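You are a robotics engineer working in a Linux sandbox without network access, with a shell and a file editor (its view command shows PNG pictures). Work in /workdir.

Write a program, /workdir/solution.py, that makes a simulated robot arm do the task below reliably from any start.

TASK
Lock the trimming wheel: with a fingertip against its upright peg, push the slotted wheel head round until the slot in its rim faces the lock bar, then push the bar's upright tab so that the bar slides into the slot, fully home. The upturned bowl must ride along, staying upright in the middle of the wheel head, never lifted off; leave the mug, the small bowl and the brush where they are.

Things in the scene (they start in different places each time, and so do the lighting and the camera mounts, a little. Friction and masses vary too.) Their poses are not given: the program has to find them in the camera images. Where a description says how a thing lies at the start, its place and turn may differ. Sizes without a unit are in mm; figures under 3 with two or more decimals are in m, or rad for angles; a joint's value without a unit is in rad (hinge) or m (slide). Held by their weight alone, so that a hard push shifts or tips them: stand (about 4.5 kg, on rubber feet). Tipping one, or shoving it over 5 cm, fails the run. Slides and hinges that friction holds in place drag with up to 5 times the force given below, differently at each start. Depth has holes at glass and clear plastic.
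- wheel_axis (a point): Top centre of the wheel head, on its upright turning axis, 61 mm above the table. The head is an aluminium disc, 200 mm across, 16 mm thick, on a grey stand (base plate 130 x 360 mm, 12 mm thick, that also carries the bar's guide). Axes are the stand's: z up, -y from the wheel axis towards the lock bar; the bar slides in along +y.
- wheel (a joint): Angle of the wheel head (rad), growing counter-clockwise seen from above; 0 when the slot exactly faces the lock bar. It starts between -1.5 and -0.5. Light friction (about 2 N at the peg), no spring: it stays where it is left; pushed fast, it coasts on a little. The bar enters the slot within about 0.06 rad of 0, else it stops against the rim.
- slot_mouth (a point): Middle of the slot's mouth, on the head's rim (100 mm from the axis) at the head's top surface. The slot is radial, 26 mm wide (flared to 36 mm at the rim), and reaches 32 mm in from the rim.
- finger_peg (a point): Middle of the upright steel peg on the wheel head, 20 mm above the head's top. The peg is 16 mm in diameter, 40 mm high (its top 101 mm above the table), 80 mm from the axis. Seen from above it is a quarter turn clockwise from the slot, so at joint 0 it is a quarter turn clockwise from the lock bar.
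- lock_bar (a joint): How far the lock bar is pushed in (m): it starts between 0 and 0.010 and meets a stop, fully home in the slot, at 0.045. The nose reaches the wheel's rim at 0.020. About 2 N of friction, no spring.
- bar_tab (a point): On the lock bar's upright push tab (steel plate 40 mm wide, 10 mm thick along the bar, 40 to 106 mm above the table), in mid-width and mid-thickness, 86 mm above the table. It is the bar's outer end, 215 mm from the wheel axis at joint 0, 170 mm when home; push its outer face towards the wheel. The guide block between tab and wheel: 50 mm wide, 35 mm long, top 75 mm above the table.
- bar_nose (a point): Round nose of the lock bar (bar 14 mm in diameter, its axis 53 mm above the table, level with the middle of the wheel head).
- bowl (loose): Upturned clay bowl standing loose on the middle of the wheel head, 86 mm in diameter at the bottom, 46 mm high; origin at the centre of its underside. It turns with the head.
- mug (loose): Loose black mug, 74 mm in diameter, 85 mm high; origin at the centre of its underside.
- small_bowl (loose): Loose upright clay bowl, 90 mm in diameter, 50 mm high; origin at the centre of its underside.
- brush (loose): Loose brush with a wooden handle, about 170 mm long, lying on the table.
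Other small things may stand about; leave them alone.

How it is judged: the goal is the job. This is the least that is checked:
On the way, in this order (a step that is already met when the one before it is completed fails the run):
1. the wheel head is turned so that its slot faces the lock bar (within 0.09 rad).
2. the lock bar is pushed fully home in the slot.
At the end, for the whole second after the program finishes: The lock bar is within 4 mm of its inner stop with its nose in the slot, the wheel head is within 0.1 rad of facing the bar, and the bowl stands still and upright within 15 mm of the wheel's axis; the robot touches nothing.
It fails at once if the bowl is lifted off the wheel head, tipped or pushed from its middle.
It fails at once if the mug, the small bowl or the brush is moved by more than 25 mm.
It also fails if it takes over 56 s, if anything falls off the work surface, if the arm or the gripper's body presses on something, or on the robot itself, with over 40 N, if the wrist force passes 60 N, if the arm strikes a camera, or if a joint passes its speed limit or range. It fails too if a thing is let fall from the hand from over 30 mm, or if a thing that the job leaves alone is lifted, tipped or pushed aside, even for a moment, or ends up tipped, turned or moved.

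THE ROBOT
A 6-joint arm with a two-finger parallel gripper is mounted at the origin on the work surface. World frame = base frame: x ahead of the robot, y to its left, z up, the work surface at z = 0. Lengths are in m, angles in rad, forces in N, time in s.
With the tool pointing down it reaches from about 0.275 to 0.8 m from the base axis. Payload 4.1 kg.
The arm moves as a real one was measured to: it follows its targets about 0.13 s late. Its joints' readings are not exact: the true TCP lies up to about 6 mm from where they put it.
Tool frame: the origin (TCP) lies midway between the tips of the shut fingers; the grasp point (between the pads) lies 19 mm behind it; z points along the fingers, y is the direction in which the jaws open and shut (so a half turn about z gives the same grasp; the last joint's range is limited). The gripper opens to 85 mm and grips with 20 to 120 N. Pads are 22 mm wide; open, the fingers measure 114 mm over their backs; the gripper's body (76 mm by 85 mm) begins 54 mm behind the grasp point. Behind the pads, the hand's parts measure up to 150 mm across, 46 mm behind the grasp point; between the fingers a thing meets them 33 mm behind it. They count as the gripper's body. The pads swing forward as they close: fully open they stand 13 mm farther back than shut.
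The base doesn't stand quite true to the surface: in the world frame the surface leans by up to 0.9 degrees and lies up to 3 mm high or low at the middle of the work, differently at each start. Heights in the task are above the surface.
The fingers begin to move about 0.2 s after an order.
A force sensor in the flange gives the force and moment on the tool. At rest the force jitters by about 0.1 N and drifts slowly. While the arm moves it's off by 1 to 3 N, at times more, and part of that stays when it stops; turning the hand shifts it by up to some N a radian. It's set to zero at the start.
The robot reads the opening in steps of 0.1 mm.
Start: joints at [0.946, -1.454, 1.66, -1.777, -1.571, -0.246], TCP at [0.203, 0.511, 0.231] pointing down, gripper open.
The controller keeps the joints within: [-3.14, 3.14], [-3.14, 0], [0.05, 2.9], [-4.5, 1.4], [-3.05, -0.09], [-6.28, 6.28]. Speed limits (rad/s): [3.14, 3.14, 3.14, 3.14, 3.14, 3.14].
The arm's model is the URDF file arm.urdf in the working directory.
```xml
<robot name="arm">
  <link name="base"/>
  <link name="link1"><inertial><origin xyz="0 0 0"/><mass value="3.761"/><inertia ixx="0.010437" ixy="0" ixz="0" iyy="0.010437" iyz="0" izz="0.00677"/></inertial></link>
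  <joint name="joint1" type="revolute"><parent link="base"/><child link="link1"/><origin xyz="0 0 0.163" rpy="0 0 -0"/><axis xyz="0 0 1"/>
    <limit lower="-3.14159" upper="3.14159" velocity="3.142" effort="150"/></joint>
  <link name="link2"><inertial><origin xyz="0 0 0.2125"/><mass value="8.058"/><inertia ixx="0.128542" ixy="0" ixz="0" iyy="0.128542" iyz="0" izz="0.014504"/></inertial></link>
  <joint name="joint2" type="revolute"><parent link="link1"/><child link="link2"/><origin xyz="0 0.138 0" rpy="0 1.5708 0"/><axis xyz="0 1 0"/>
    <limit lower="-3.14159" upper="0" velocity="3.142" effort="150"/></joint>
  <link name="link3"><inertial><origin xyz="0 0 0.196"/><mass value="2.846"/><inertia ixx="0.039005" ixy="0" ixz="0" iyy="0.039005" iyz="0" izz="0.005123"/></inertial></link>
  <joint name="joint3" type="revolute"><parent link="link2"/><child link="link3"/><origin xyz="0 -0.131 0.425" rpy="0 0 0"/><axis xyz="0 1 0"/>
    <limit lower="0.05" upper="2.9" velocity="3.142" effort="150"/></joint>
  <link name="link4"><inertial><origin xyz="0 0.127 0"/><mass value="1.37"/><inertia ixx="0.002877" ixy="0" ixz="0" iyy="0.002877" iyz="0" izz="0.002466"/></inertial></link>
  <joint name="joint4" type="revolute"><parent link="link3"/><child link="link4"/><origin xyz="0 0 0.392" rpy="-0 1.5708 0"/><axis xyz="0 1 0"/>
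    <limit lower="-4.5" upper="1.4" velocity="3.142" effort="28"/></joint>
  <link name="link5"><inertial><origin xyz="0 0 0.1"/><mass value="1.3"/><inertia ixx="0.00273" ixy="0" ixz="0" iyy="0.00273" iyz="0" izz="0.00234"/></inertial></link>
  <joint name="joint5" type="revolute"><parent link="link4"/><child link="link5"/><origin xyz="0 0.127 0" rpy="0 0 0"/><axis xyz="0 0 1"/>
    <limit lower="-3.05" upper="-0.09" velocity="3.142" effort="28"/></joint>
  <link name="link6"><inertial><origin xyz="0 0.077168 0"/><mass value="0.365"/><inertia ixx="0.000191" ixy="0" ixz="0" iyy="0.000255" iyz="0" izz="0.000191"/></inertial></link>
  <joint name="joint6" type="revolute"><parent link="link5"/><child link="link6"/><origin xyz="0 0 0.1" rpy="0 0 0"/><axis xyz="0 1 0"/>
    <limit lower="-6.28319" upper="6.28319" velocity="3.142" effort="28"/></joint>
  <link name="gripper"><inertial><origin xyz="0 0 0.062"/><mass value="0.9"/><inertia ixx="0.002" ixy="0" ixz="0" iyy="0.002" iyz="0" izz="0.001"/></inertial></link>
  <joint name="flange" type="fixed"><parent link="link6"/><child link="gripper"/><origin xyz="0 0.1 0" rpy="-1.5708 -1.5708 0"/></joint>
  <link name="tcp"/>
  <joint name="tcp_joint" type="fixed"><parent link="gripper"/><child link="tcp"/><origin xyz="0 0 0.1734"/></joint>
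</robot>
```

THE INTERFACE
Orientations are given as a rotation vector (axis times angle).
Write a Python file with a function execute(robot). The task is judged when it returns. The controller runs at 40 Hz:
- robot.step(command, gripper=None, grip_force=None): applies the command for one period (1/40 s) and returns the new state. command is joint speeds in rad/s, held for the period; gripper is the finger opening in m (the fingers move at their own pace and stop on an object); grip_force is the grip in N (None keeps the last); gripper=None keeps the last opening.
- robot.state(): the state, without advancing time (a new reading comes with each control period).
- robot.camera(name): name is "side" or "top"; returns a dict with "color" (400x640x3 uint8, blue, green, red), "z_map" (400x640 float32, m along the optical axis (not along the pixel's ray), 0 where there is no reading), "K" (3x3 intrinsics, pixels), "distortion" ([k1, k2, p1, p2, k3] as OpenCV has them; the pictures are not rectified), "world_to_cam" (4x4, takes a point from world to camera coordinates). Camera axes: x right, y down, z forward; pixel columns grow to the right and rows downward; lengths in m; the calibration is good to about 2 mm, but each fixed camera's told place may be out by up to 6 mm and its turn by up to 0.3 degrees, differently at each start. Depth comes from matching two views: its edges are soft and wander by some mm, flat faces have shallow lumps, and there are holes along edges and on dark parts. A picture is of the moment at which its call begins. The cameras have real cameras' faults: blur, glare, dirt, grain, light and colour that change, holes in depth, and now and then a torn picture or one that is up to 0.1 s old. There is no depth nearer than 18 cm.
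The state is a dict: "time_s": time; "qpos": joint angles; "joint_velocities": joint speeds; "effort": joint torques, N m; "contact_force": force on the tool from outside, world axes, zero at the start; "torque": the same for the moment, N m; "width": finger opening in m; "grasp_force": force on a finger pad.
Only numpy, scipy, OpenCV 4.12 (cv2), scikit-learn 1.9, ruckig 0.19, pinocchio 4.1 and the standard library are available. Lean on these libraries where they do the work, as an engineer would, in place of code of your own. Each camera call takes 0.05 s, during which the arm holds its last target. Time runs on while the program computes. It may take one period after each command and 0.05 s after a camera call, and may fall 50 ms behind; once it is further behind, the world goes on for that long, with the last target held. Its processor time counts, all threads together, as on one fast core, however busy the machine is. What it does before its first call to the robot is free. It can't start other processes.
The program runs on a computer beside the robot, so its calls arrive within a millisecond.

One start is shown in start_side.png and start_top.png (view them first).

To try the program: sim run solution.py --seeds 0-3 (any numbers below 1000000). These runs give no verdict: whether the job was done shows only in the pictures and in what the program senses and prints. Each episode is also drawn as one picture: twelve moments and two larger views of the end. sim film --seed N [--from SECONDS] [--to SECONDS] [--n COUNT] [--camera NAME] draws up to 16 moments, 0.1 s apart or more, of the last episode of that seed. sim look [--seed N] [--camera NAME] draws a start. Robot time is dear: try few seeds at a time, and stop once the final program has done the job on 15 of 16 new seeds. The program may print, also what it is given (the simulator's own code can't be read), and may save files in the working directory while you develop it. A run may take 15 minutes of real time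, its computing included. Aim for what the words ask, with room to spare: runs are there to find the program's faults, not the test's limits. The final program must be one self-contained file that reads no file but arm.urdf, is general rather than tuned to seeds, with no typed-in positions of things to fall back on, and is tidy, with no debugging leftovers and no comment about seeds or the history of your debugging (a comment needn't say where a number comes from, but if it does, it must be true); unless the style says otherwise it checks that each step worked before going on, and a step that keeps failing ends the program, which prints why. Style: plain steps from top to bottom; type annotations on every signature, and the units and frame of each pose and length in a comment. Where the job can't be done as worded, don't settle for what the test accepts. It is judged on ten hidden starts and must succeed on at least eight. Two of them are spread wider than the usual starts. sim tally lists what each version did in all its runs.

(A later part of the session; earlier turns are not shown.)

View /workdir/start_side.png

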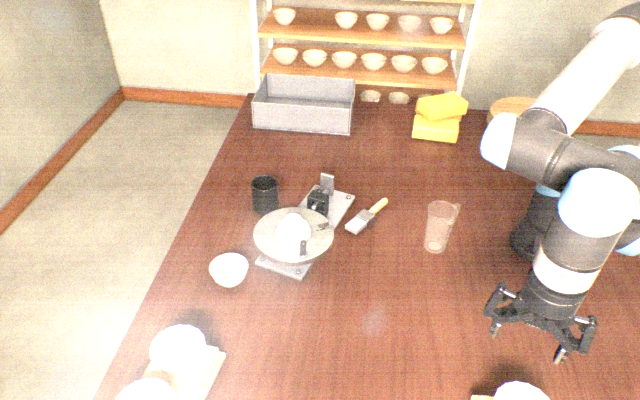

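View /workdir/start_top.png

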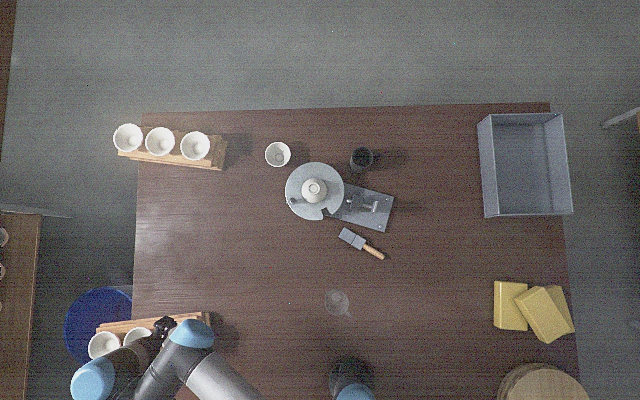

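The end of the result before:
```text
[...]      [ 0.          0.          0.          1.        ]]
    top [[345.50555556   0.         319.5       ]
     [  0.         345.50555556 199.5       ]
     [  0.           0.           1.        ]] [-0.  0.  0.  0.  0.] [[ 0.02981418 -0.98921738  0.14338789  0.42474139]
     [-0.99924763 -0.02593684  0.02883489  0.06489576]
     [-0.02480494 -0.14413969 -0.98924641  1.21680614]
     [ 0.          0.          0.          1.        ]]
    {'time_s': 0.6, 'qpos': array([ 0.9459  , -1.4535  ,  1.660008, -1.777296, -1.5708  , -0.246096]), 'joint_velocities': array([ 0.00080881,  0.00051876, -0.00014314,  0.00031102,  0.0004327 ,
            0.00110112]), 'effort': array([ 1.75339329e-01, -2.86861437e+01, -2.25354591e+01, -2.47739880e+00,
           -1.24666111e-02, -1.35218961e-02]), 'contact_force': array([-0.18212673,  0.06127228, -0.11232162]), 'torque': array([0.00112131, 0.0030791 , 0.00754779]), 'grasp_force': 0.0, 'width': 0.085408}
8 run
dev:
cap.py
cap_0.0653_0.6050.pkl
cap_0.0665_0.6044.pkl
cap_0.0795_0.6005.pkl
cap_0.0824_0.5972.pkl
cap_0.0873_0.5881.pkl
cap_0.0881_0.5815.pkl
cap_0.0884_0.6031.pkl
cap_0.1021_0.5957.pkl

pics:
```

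```bash
cd /workdir/dev; i=0; for t in 0.0795_0.6005 0.1021_0.5957 0.0665_0.6044 0.0881_0.5815 0.0884_0.6031 0.0873_0.5881 0.0653_0.6050 0.0824_0.5972; do mv cap_$t.pkl s$i.pkl; i=$((i+1)); done
cat > v.py <<'E'
import pickle,numpy as np,cv2
def cloud(c):
    z=c['z_map'];v,u=np.mgrid[:400,:640]
    n=cv2.undistortPoints(np.stack([u,v],-1).reshape(-1,1,2).astype(np.float32),c['K'],np.array(c['distortion'])).reshape(400,640,2)
    p=np.dstack([n*z[...,None],z]);T=np.linalg.inv(c['world_to_cam'])
    return p@T[:3,:3].T+T[:3,3]
for n in ('top','side'):
    rows=[]
    for s in range(8):
        d=pickle.load(open(f's{s}.pkl','rb'));c=d[n][0]
        P=cloud(c);h=cv2.applyColorMap(np.clip((P[...,2]+.01)/.13*255,0,255).astype(np.uint8),cv2.COLORMAP_TURBO);h[c['z_map']==0]=0
        sl=np.s_[110:290,220:440] if n=='top' else np.s_[130:330,180:440]
        rows.append(cv2.resize(np.hstack([c['color'][sl],h[sl]]),None,fx=2,fy=2,interpolation=cv2.INTER_NEAREST))
    cv2.imwrite(n+'.png',np.vstack([np.hstack(rows[i:i+2]) for i in range(0,8,2)]))
E
python v.py
```

View /workdir/dev/top.png

View /workdir/dev/side.png

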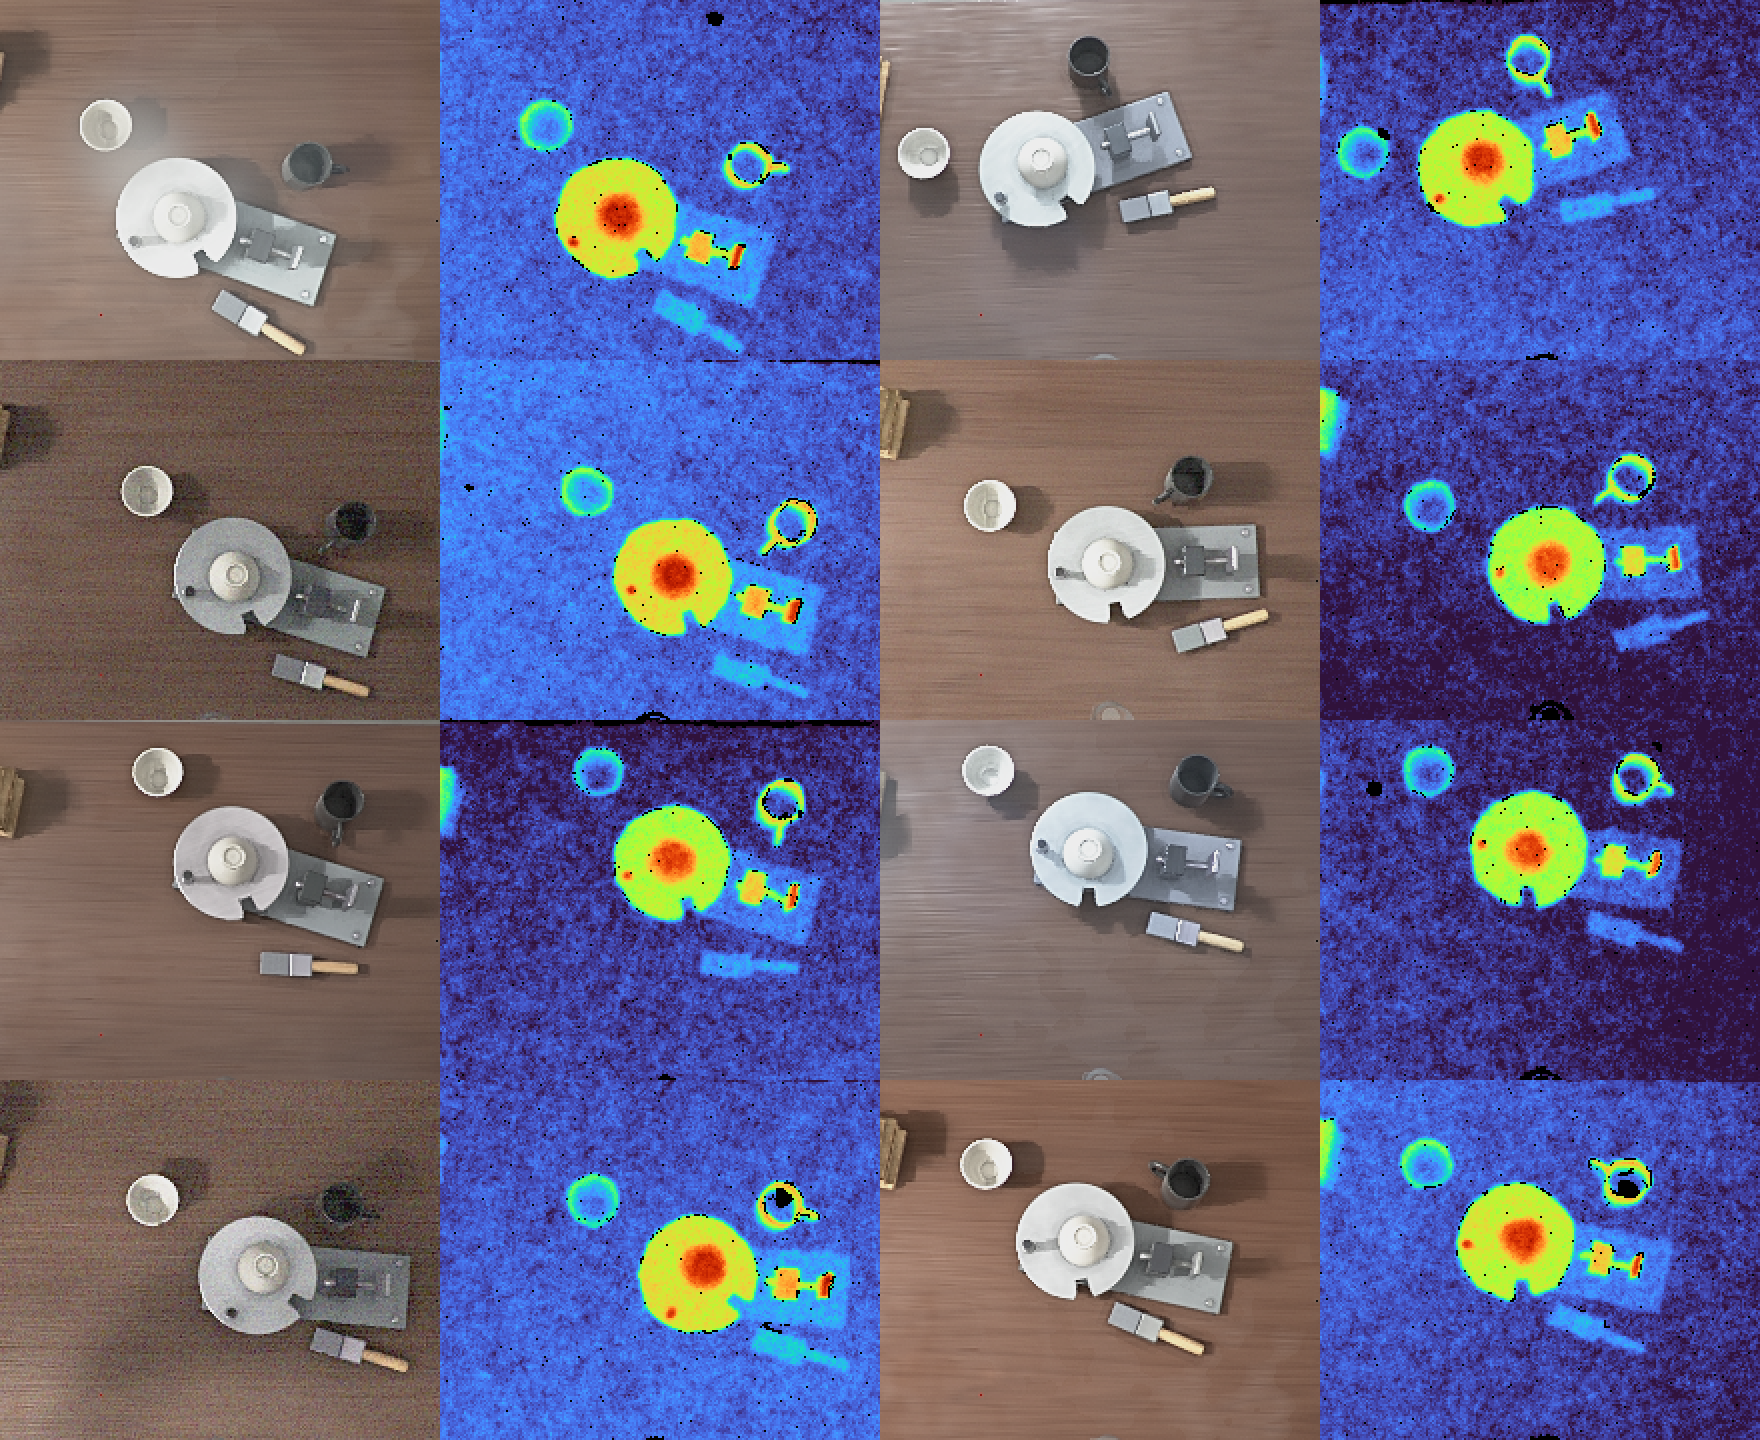

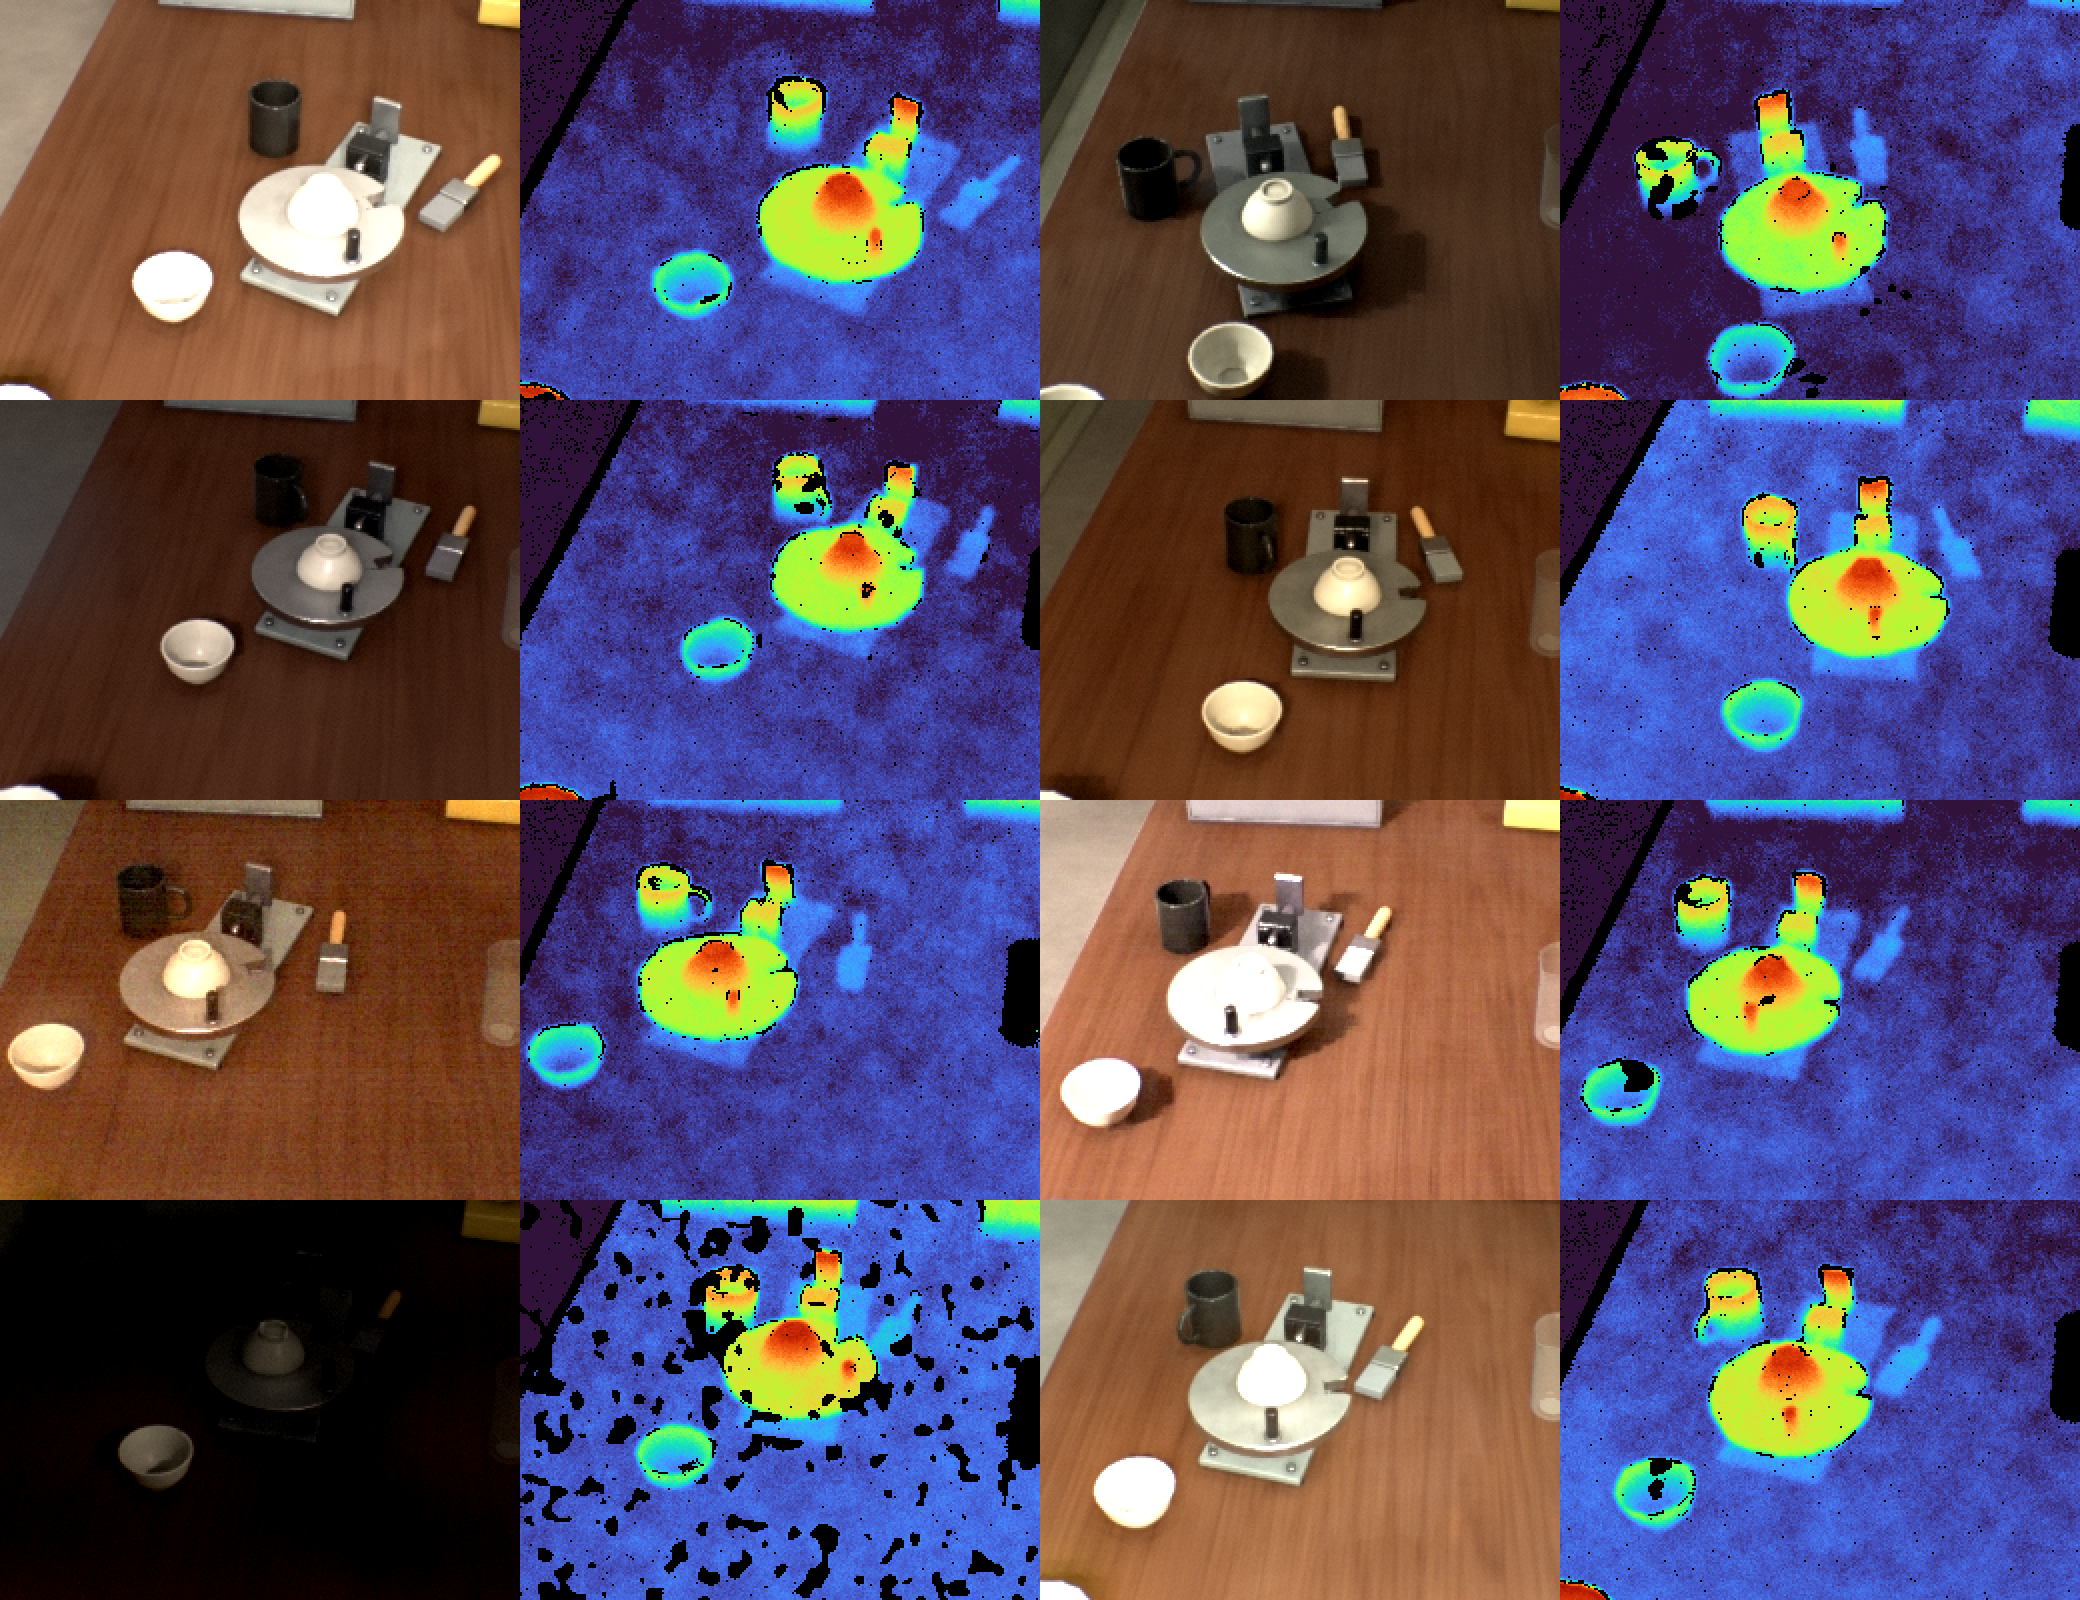

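```bash
cd /workdir/dev; cat > v2.py <<'E'
import pickle,numpy as np,cv2,warnings
warnings.simplefilter('ignore')
rows=[]
for s in range(8):
    d=pickle.load(open(f's{s}.pkl','rb'));fr=d['top'];c=fr[0]
    Z=np.array([f['z_map'] for f in fr]);Z[Z==0]=np.nan
    z=np.nanmedian(Z,0)
    v,u=np.mgrid[:400,:640];K=c['K'];T=np.linalg.inv(c['world_to_cam'])
    P=np.dstack([(u-K[0,2])/K[0,0]*z,(v-K[1,2])/K[1,1]*z,z])@T[:3,:3].T+T[:3,3]
    m=(abs(P[...,2])<.02)&(P[...,0]>.3)&(P[...,0]<.85)&(abs(P[...,1])<.4)
    p=P[m]
    for i in range(4):
        A=np.c_[p[:,:2]-[.55,0],np.ones(len(p))];w=np.linalg.lstsq(A,p[:,2],rcond=None)[0];r=p[:,2]-A@w;p=p[abs(r)<2.5*r.std()]
    h=P[...,2]-((P[...,0]-.55)*w[0]+P[...,1]*w[1]+w[2])
    dm=((h>.05)&(h<.07)&(P[...,0]>.35)&(abs(P[...,1])<.3)).astype(np.float32)
    b=cv2.blur(dm,(55,55));cy,cx=np.unravel_index(b.argmax(),b.shape)
    print(s,w,r.std(),'temporal',np.nanmedian(np.nanstd(Z,0)[m]),P[cy,cx],np.median(h[cy-30:cy+30,cx-30:cx+30][dm[cy-30:cy+30,cx-30:cx+30]>0]))
    sl=np.s_[cy-40:cy+45,cx-38:cx+85]
    col=cv2.resize(np.mean([f['color'] for f in fr],0)[sl].astype(np.uint8),None,fx=5,fy=5,interpolation=cv2.INTER_CUBIC)
    hh=cv2.resize(np.nan_to_num(h[sl]),None,fx=5,fy=5,interpolation=cv2.INTER_LINEAR)
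    for t,k in((.036,(0,0,255)),(.08,(0,255,0))):
        cs,_=cv2.findContours((hh>t).astype(np.uint8),cv2.RETR_LIST,cv2.CHAIN_APPROX_NONE);cv2.drawContours(col,cs,-1,k,1)
    hc=cv2.resize(cv2.applyColorMap(np.clip((np.nan_to_num(h[sl],nan=-1)+.01)/.13*255,0,255).astype(np.uint8),cv2.COLORMAP_TURBO),None,fx=5,fy=5,interpolation=cv2.INTER_NEAREST)
    rows.append(np.hstack([col,hc]))
cv2.imwrite('a.png',np.vstack(rows[:4]));cv2.imwrite('b.png',np.vstack(rows[4:]))
E
python v2.py
```

View /workdir/dev/a.png

```text
0 [-0.0018136   0.00909907  0.00302599] 0.001750356915234881 temporal 0.0028158284 [0.52986568 0.111928   0.10442821] 0.06132969575615165
1 [-1.39379347e-02  4.13296918e-03  5.51411428e-05] 0.0017768421025589581 temporal 0.0029086068 [0.60907937 0.16062638 0.10424547] 0.0609576916769165
2 [0.00436519 0.0108574  0.00559837] 0.0018067912749104233 temporal 0.0029065423 [0.53398082 0.02191371 0.10707593] 0.060817045656060845
3 [ 0.01415185  0.00154061 -0.00591839] 0.0018186489497025323 temporal 0.0029374058 [0.53517602 0.05491679 0.09438613] 0.06146236808841817
4 [-0.0102865  -0.00276064 -0.00229881] 0.0018497177924639758 temporal 0.0029294197 [0.65716175 0.04318422 0.10079651] 0.06129755411850801
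5 [-0.00062036  0.01326517 -0.0068111 ] 0.001834414931185424 temporal 0.0028941447 [0.66655712 0.06205705 0.09803103] 0.06143152294057916
6 [-0.01010648 -0.00191997  0.00470233] 0.0017116270751664695 temporal 0.0028732107 [ 0.57312086 -0.02344191  0.10768727] 0.06118664747367526
7 [ 0.01016463  0.01167649 -0.00106442] 0.0017860904192774322 temporal 0.002843299 [0.6171225  0.10314023 0.10492372] 0.060857436746614355
```

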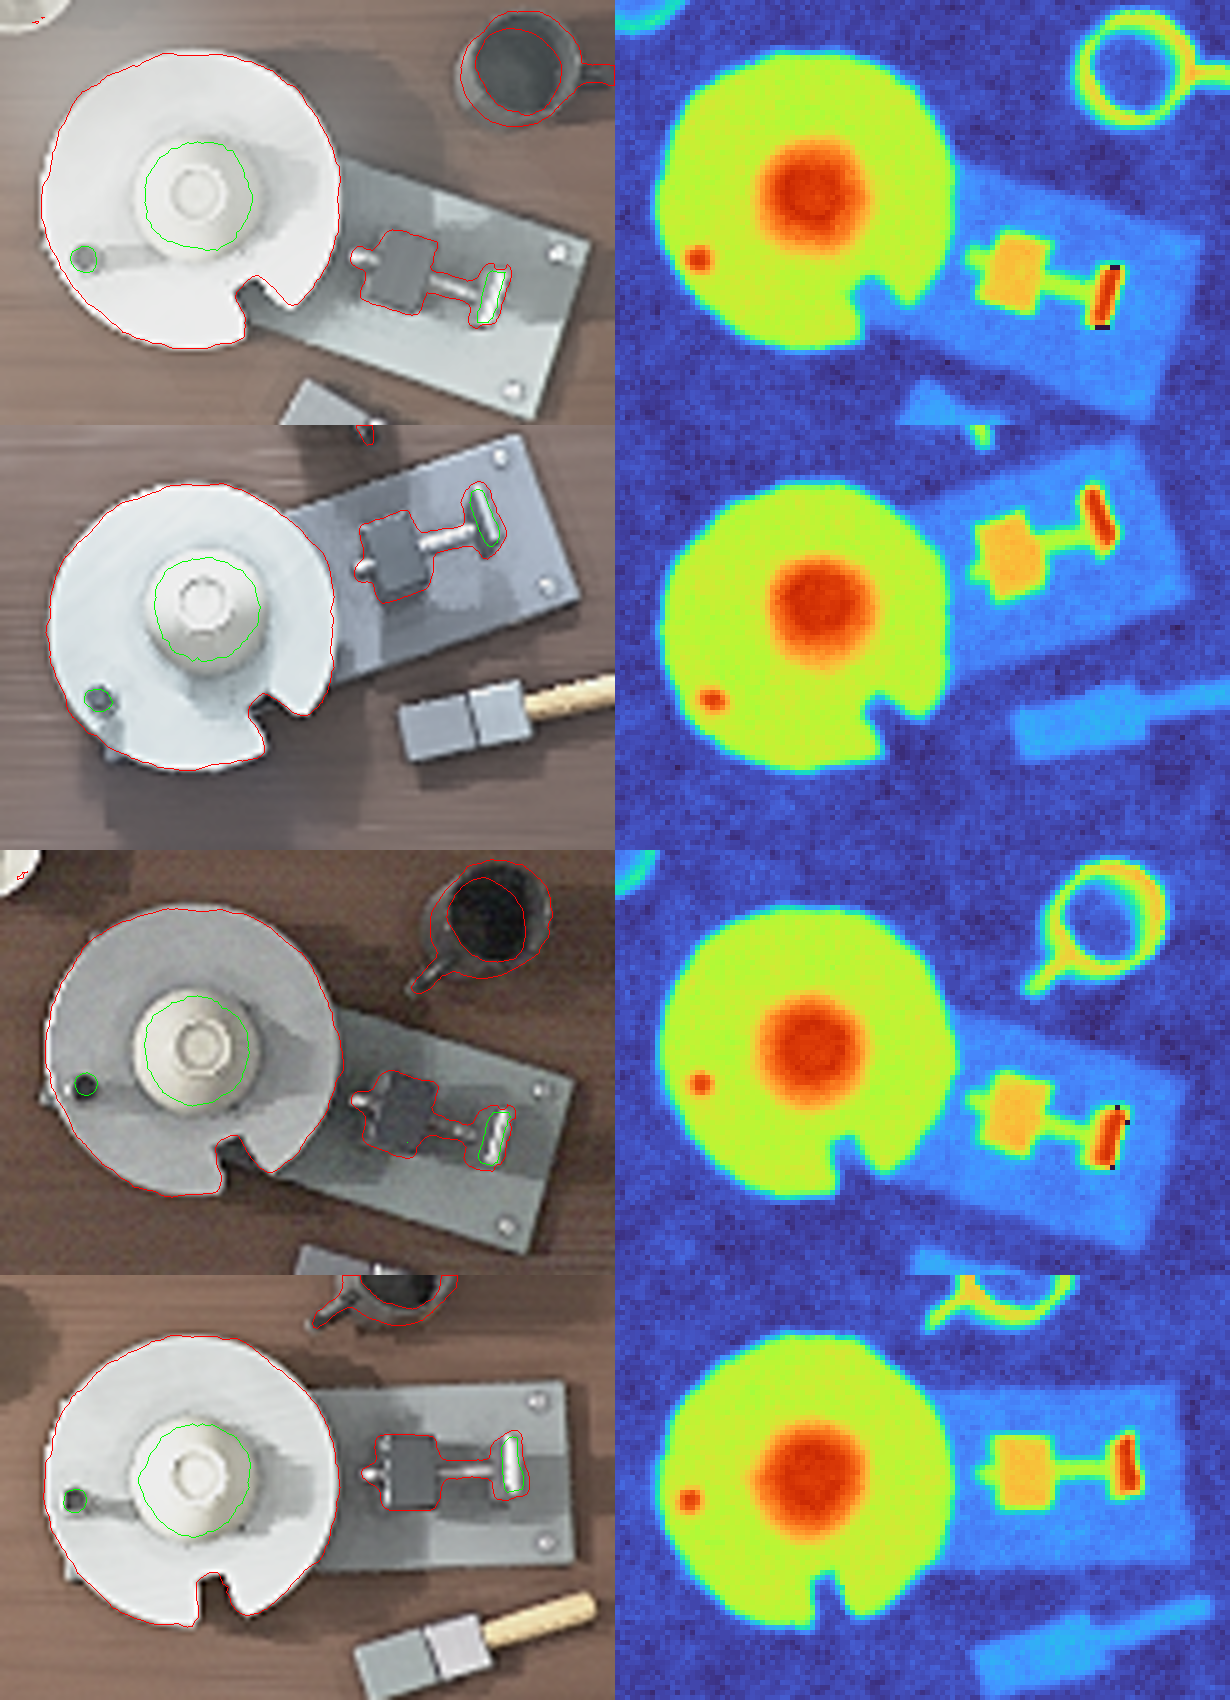

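```bash
cd /workdir; cat > dev/core.py <<'E'
"""Lock the trimming wheel: turn the head by its peg, then push the lock bar into the slot.

Units are m, rad, N and s. Frames:
  world  the robot's base frame.
  table  on the work surface as the top camera sees it: z is the height above the surface,
         x and y are close to the world's.
  stand  the table frame moved to the wheel axis and turned so that the bar slides in along +y.
"""
from dataclasses import dataclass, replace
from typing import Any, Callable

import cv2
import numpy as np
import pinocchio as pin
from scipy.optimize import least_squares

# The wheel and its lock (m; heights above the table, distances from the wheel axis).
HEAD_RADIUS, HEAD_BOTTOM, HEAD_TOP = 0.100, 0.045, 0.061
SLOT_DEPTH, SLOT_WIDTH, MOUTH_WIDTH = 0.032, 0.026, 0.036
PEG_ORBIT, PEG_RADIUS, PEG_TOP = 0.080, 0.008, 0.101
BAR_RADIUS, BAR_TOP, BAR_HOME = 0.007, 0.060, 0.045
NOSE_DISTANCE, TAB_DISTANCE = 0.120, 0.215  # with the bar fully out
TAB_WIDTH, TAB_THICKNESS, TAB_BOTTOM, TAB_TOP = 0.040, 0.010, 0.040, 0.106
GUIDE_WIDTH, GUIDE_LENGTH, GUIDE_TOP = 0.050, 0.035, 0.075
PLATE_WIDTH, PLATE_TOP = 0.130, 0.012
BOWL_RADIUS = 0.043

PERIOD = 0.025  # s, one control step


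class StepFailed(Exception):
    """A step of the job could not be done."""


class Arm:
    """Moves the TCP along paths with the tool pointing down.

    A pose is [x, y, z, yaw]: the TCP in the world frame (m) and the bearing of the tool's x axis (rad).
    """

    def __init__(self, robot: Any, model: pin.Model) -> None:
        self.robot = robot
        self.model = model
        self.data = model.createData()
        self.tcp = model.getFrameId("tcp")
        self.state = robot.state()
        self.target = np.array(self.state["qpos"])  # rad, the joint targets sent so far
        self.pose = self.measured_pose()  # the pose last ordered

    def measured_pose(self) -> np.ndarray:
        pin.framesForwardKinematics(self.model, self.data, np.array(self.state["qpos"]))
        tool = self.data.oMf[self.tcp]
        return np.append(tool.translation, np.arctan2(tool.rotation[1, 0], tool.rotation[0, 0]))

    def step_to(self, pose: np.ndarray) -> None:
        rotation = pin.rpy.rpyToMatrix(np.pi, 0.0, pose[3])
        joints = self.target.copy()
        for _ in range(3):
            pin.framesForwardKinematics(self.model, self.data, joints)
            tool = self.data.oMf[self.tcp]
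            error = np.append(pose[:3] - tool.translation, pin.log3(rotation @ tool.rotation.T))
            jacobian = pin.computeFrameJacobian(self.model, self.data, joints, self.tcp, pin.LOCAL_WORLD_ALIGNED)
            joints += np.linalg.solve(jacobian, error)
        self.state = self.robot.step((joints - self.target) / PERIOD, gripper=0.0, grip_force=40.)
        self.target, self.pose = joints, pose
    def move(self,goal,T):
        s=self.pose.copy();n=int(T/PERIOD)
        for i in range(1,n+1):
            u=i/n;self.step_to(s+(np.array(goal)-s)*u**3*(10-15*u+6*u*u))
        for i in range(16): self.step_to(self.pose)
E
cat dev/core.py - > dev/g.py <<'E'
import pickle
def execute(robot):
    a=Arm(robot,pin.buildModelFromUrdf('arm.urdf'));print(a.pose)
    out=[]
    y0=round(a.pose[3]/(np.pi/2))*np.pi/2
    for y in (y0,y0+np.pi/2):
        a.move([.48,.6,.42,y],1.8);print(a.pose,a.measured_pose(),a.state)
        out.append(([robot.camera('side') for i in range(4)],a.measured_pose()))
    pickle.dump(out,open('/workdir/dev/g.pkl','wb'))
E
sim run dev/g.py --seeds 0; cd dev; python -c "
import pickle,numpy as np,cv2
o=pickle.load(open('g.pkl','rb'));r=[]
for fr,p in o:
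    c=fr[0];q=c['world_to_cam']@np.r_[p[:3],1];u=c['K']@q[:3]/q[2];print(u,q);x,y=int(u[0]),int(u[1])
    im=np.mean([f['color'] for f in fr],0).astype(np.uint8);im[y,x]=(0,0,255)
    r.append(cv2.resize(im[max(y-130,0):y+20,x-75:x+75],(750,750),interpolation=cv2.INTER_CUBIC))
cv2.imwrite('a.png',np.hstack(r))"
```

View /workdir/dev/a.png

```text
seed 0: ran (6.1 s)
  peaks (forces smoothed over 0.04 s; joint_speed as a share of its limit): {'wrist_N': 24.42, 'joint_speed': 0.84}
  printed:
    [0.20337307 0.51099493 0.23129953 1.19201167]
    [0.48       0.6        0.42       1.57079633] [0.44523085 0.56946939 0.46251892 1.57395317] {'time_s': 2.2, 'qpos': array([ 0.720756, -0.92394 ,  0.325812, -1.085868, -1.57074 , -0.850008]), 'joint_velocities': array([-0.02407761, -0.27795536,  0.13766582, -0.10432512, -0.00080845,
           -0.00149615]), 'effort': array([ 7.94042190e+00, -1.50017309e+02,  1.01621230e+01, -1.07193371e+01,
           -4.76847952e-02, -2.06845664e-03]), 'contact_force': array([  0.34794793,   3.62693631, -10.6410432 ]), 'torque': array([ 0.22284104, -0.14713974,  0.00590716]), 'grasp_force': 0.0, 'width': 0.0}
    [0.48       0.6        0.42       3.14159265] [0.39020526 0.5210369  0.47959804 3.12749989] {'time_s': 4.6, 'qpos': array([ 0.72066 , -1.30044 ,  0.909168, -1.415424, -1.570788, -2.420784]), 'joint_velocities': array([-1.60746059e-02,  5.66062576e-01, -4.67469540e-01,  4.51684452e-01,
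            8.07043518e-04,  2.80855944e-04]), 'effort': array([ 2.14873871e+00, -8.98825735e+01,  1.37398525e+01, -6.98220435e+00,
           -1.36255595e-01, -3.79173924e-03]), 'contact_force': array([-3.52710611, -2.44632992, -2.80730381]), 'torque': array([-0.0550509 ,  0.23442687, -0.02297306]), 'grasp_force': 0.0, 'width': 0.0}
seed 0 drawn, picture: /workdir/pics/film_9_0.png
1 run
[391.04794382 242.78080935   1.        ] [0.08974085 0.02784567 0.58160506 1.        ]
[438.50952167 210.63520324   1.        ] [ 0.15100511 -0.01042604  0.60275181  1.        ]
```

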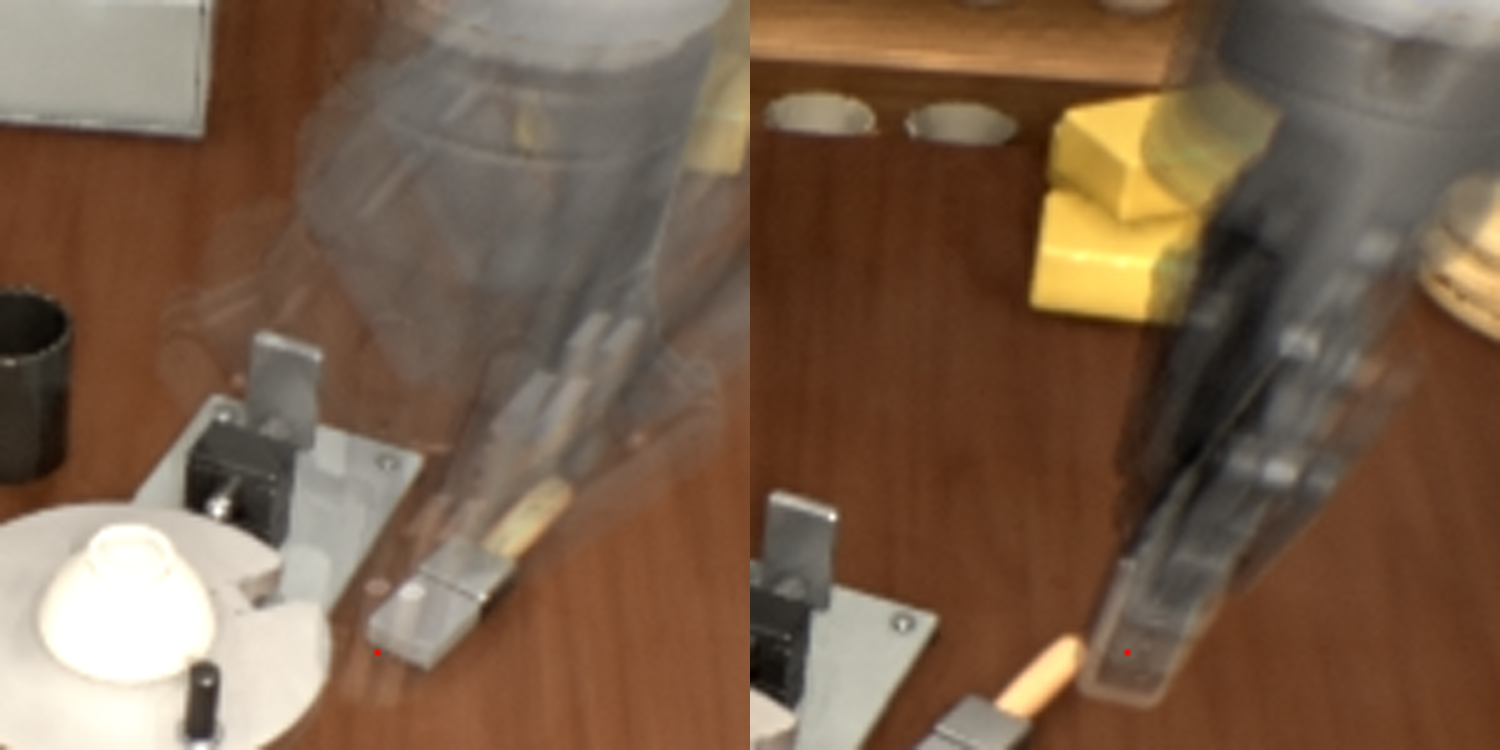

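```bash
cd /workdir; sed -i 's/\[.48,.6,.42,y\]/[.40,.52,.30,y]/' dev/g.py; sim run dev/g.py --seeds 0; cd dev; python -c "
import pickle,numpy as np,cv2
o=pickle.load(open('g.pkl','rb'));r=[]
for fr,p in o:
    c=fr[0];q=c['world_to_cam']@np.r_[p[:3],1];u=c['K']@q[:3]/q[2];print(u,q);x,y=int(u[0]),int(u[1])
    im=np.mean([f['color'] for f in fr],0).astype(np.uint8);im[y,x]=(0,0,255)
    r.append(cv2.resize(im[max(y-100,0):y+20,x-60:x+60],(840,840),interpolation=cv2.INTER_CUBIC))
cv2.imwrite('a.png',np.hstack(r))"
```

View /workdir/dev/a.png

```text
seed 0: ran (6.1 s)
  peaks (forces smoothed over 0.04 s; joint_speed as a share of its limit): {'wrist_N': 0.47, 'joint_speed': 0.51}
  printed:
    [0.20337307 0.51099493 0.23129953 1.19201167]
    [0.4        0.52       0.3        1.57079633] [0.39999994 0.52000576 0.30000026 1.57077967] {'time_s': 2.2, 'qpos': array([ 0.709404, -1.209   ,  1.176048, -1.53786 , -1.570788, -0.861372]), 'joint_velocities': array([-0.00144104, -0.00029542,  0.00030203, -0.00027033,  0.00152478,
           -0.00198613]), 'effort': array([-2.02420603e-01, -3.95076902e+01, -2.30788384e+01, -2.48164697e+00,
           -2.69470399e-02, -2.04786900e-03]), 'contact_force': array([-2.66535875,  0.3704264 , -0.72998995]), 'torque': array([0.01179614, 0.08528477, 0.00178514]), 'grasp_force': 0.0, 'width': 0.0}
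    [0.4        0.52       0.3        3.14159265] [0.40000132 0.52000381 0.30000496 3.14155567] {'time_s': 4.6, 'qpos': array([ 0.709404, -1.209   ,  1.176036, -1.537848, -1.5708  , -2.432148]), 'joint_velocities': array([-5.06344986e-04,  1.10938288e-03,  1.88730344e-03, -3.38975843e-04,
           -3.00044539e-04,  5.91897623e-05]), 'effort': array([-1.93953508e-01, -3.94843168e+01, -2.31029839e+01, -2.50486794e+00,
           -1.04474770e-02, -4.37429472e-03]), 'contact_force': array([-7.50937486, -7.11901976, -0.54845192]), 'torque': array([-0.25498268,  0.25609318, -0.05298447]), 'grasp_force': 0.0, 'width': 0.0}
seed 0 drawn, picture: /workdir/pics/film_10_0.png
1 run
[410.12551742 306.13352278   1.        ] [0.13865596 0.12668982 0.7185063  1.        ]
[410.12498617 306.13026096   1.        ] [0.13865492 0.12668483 0.71850494 1.        ]
```

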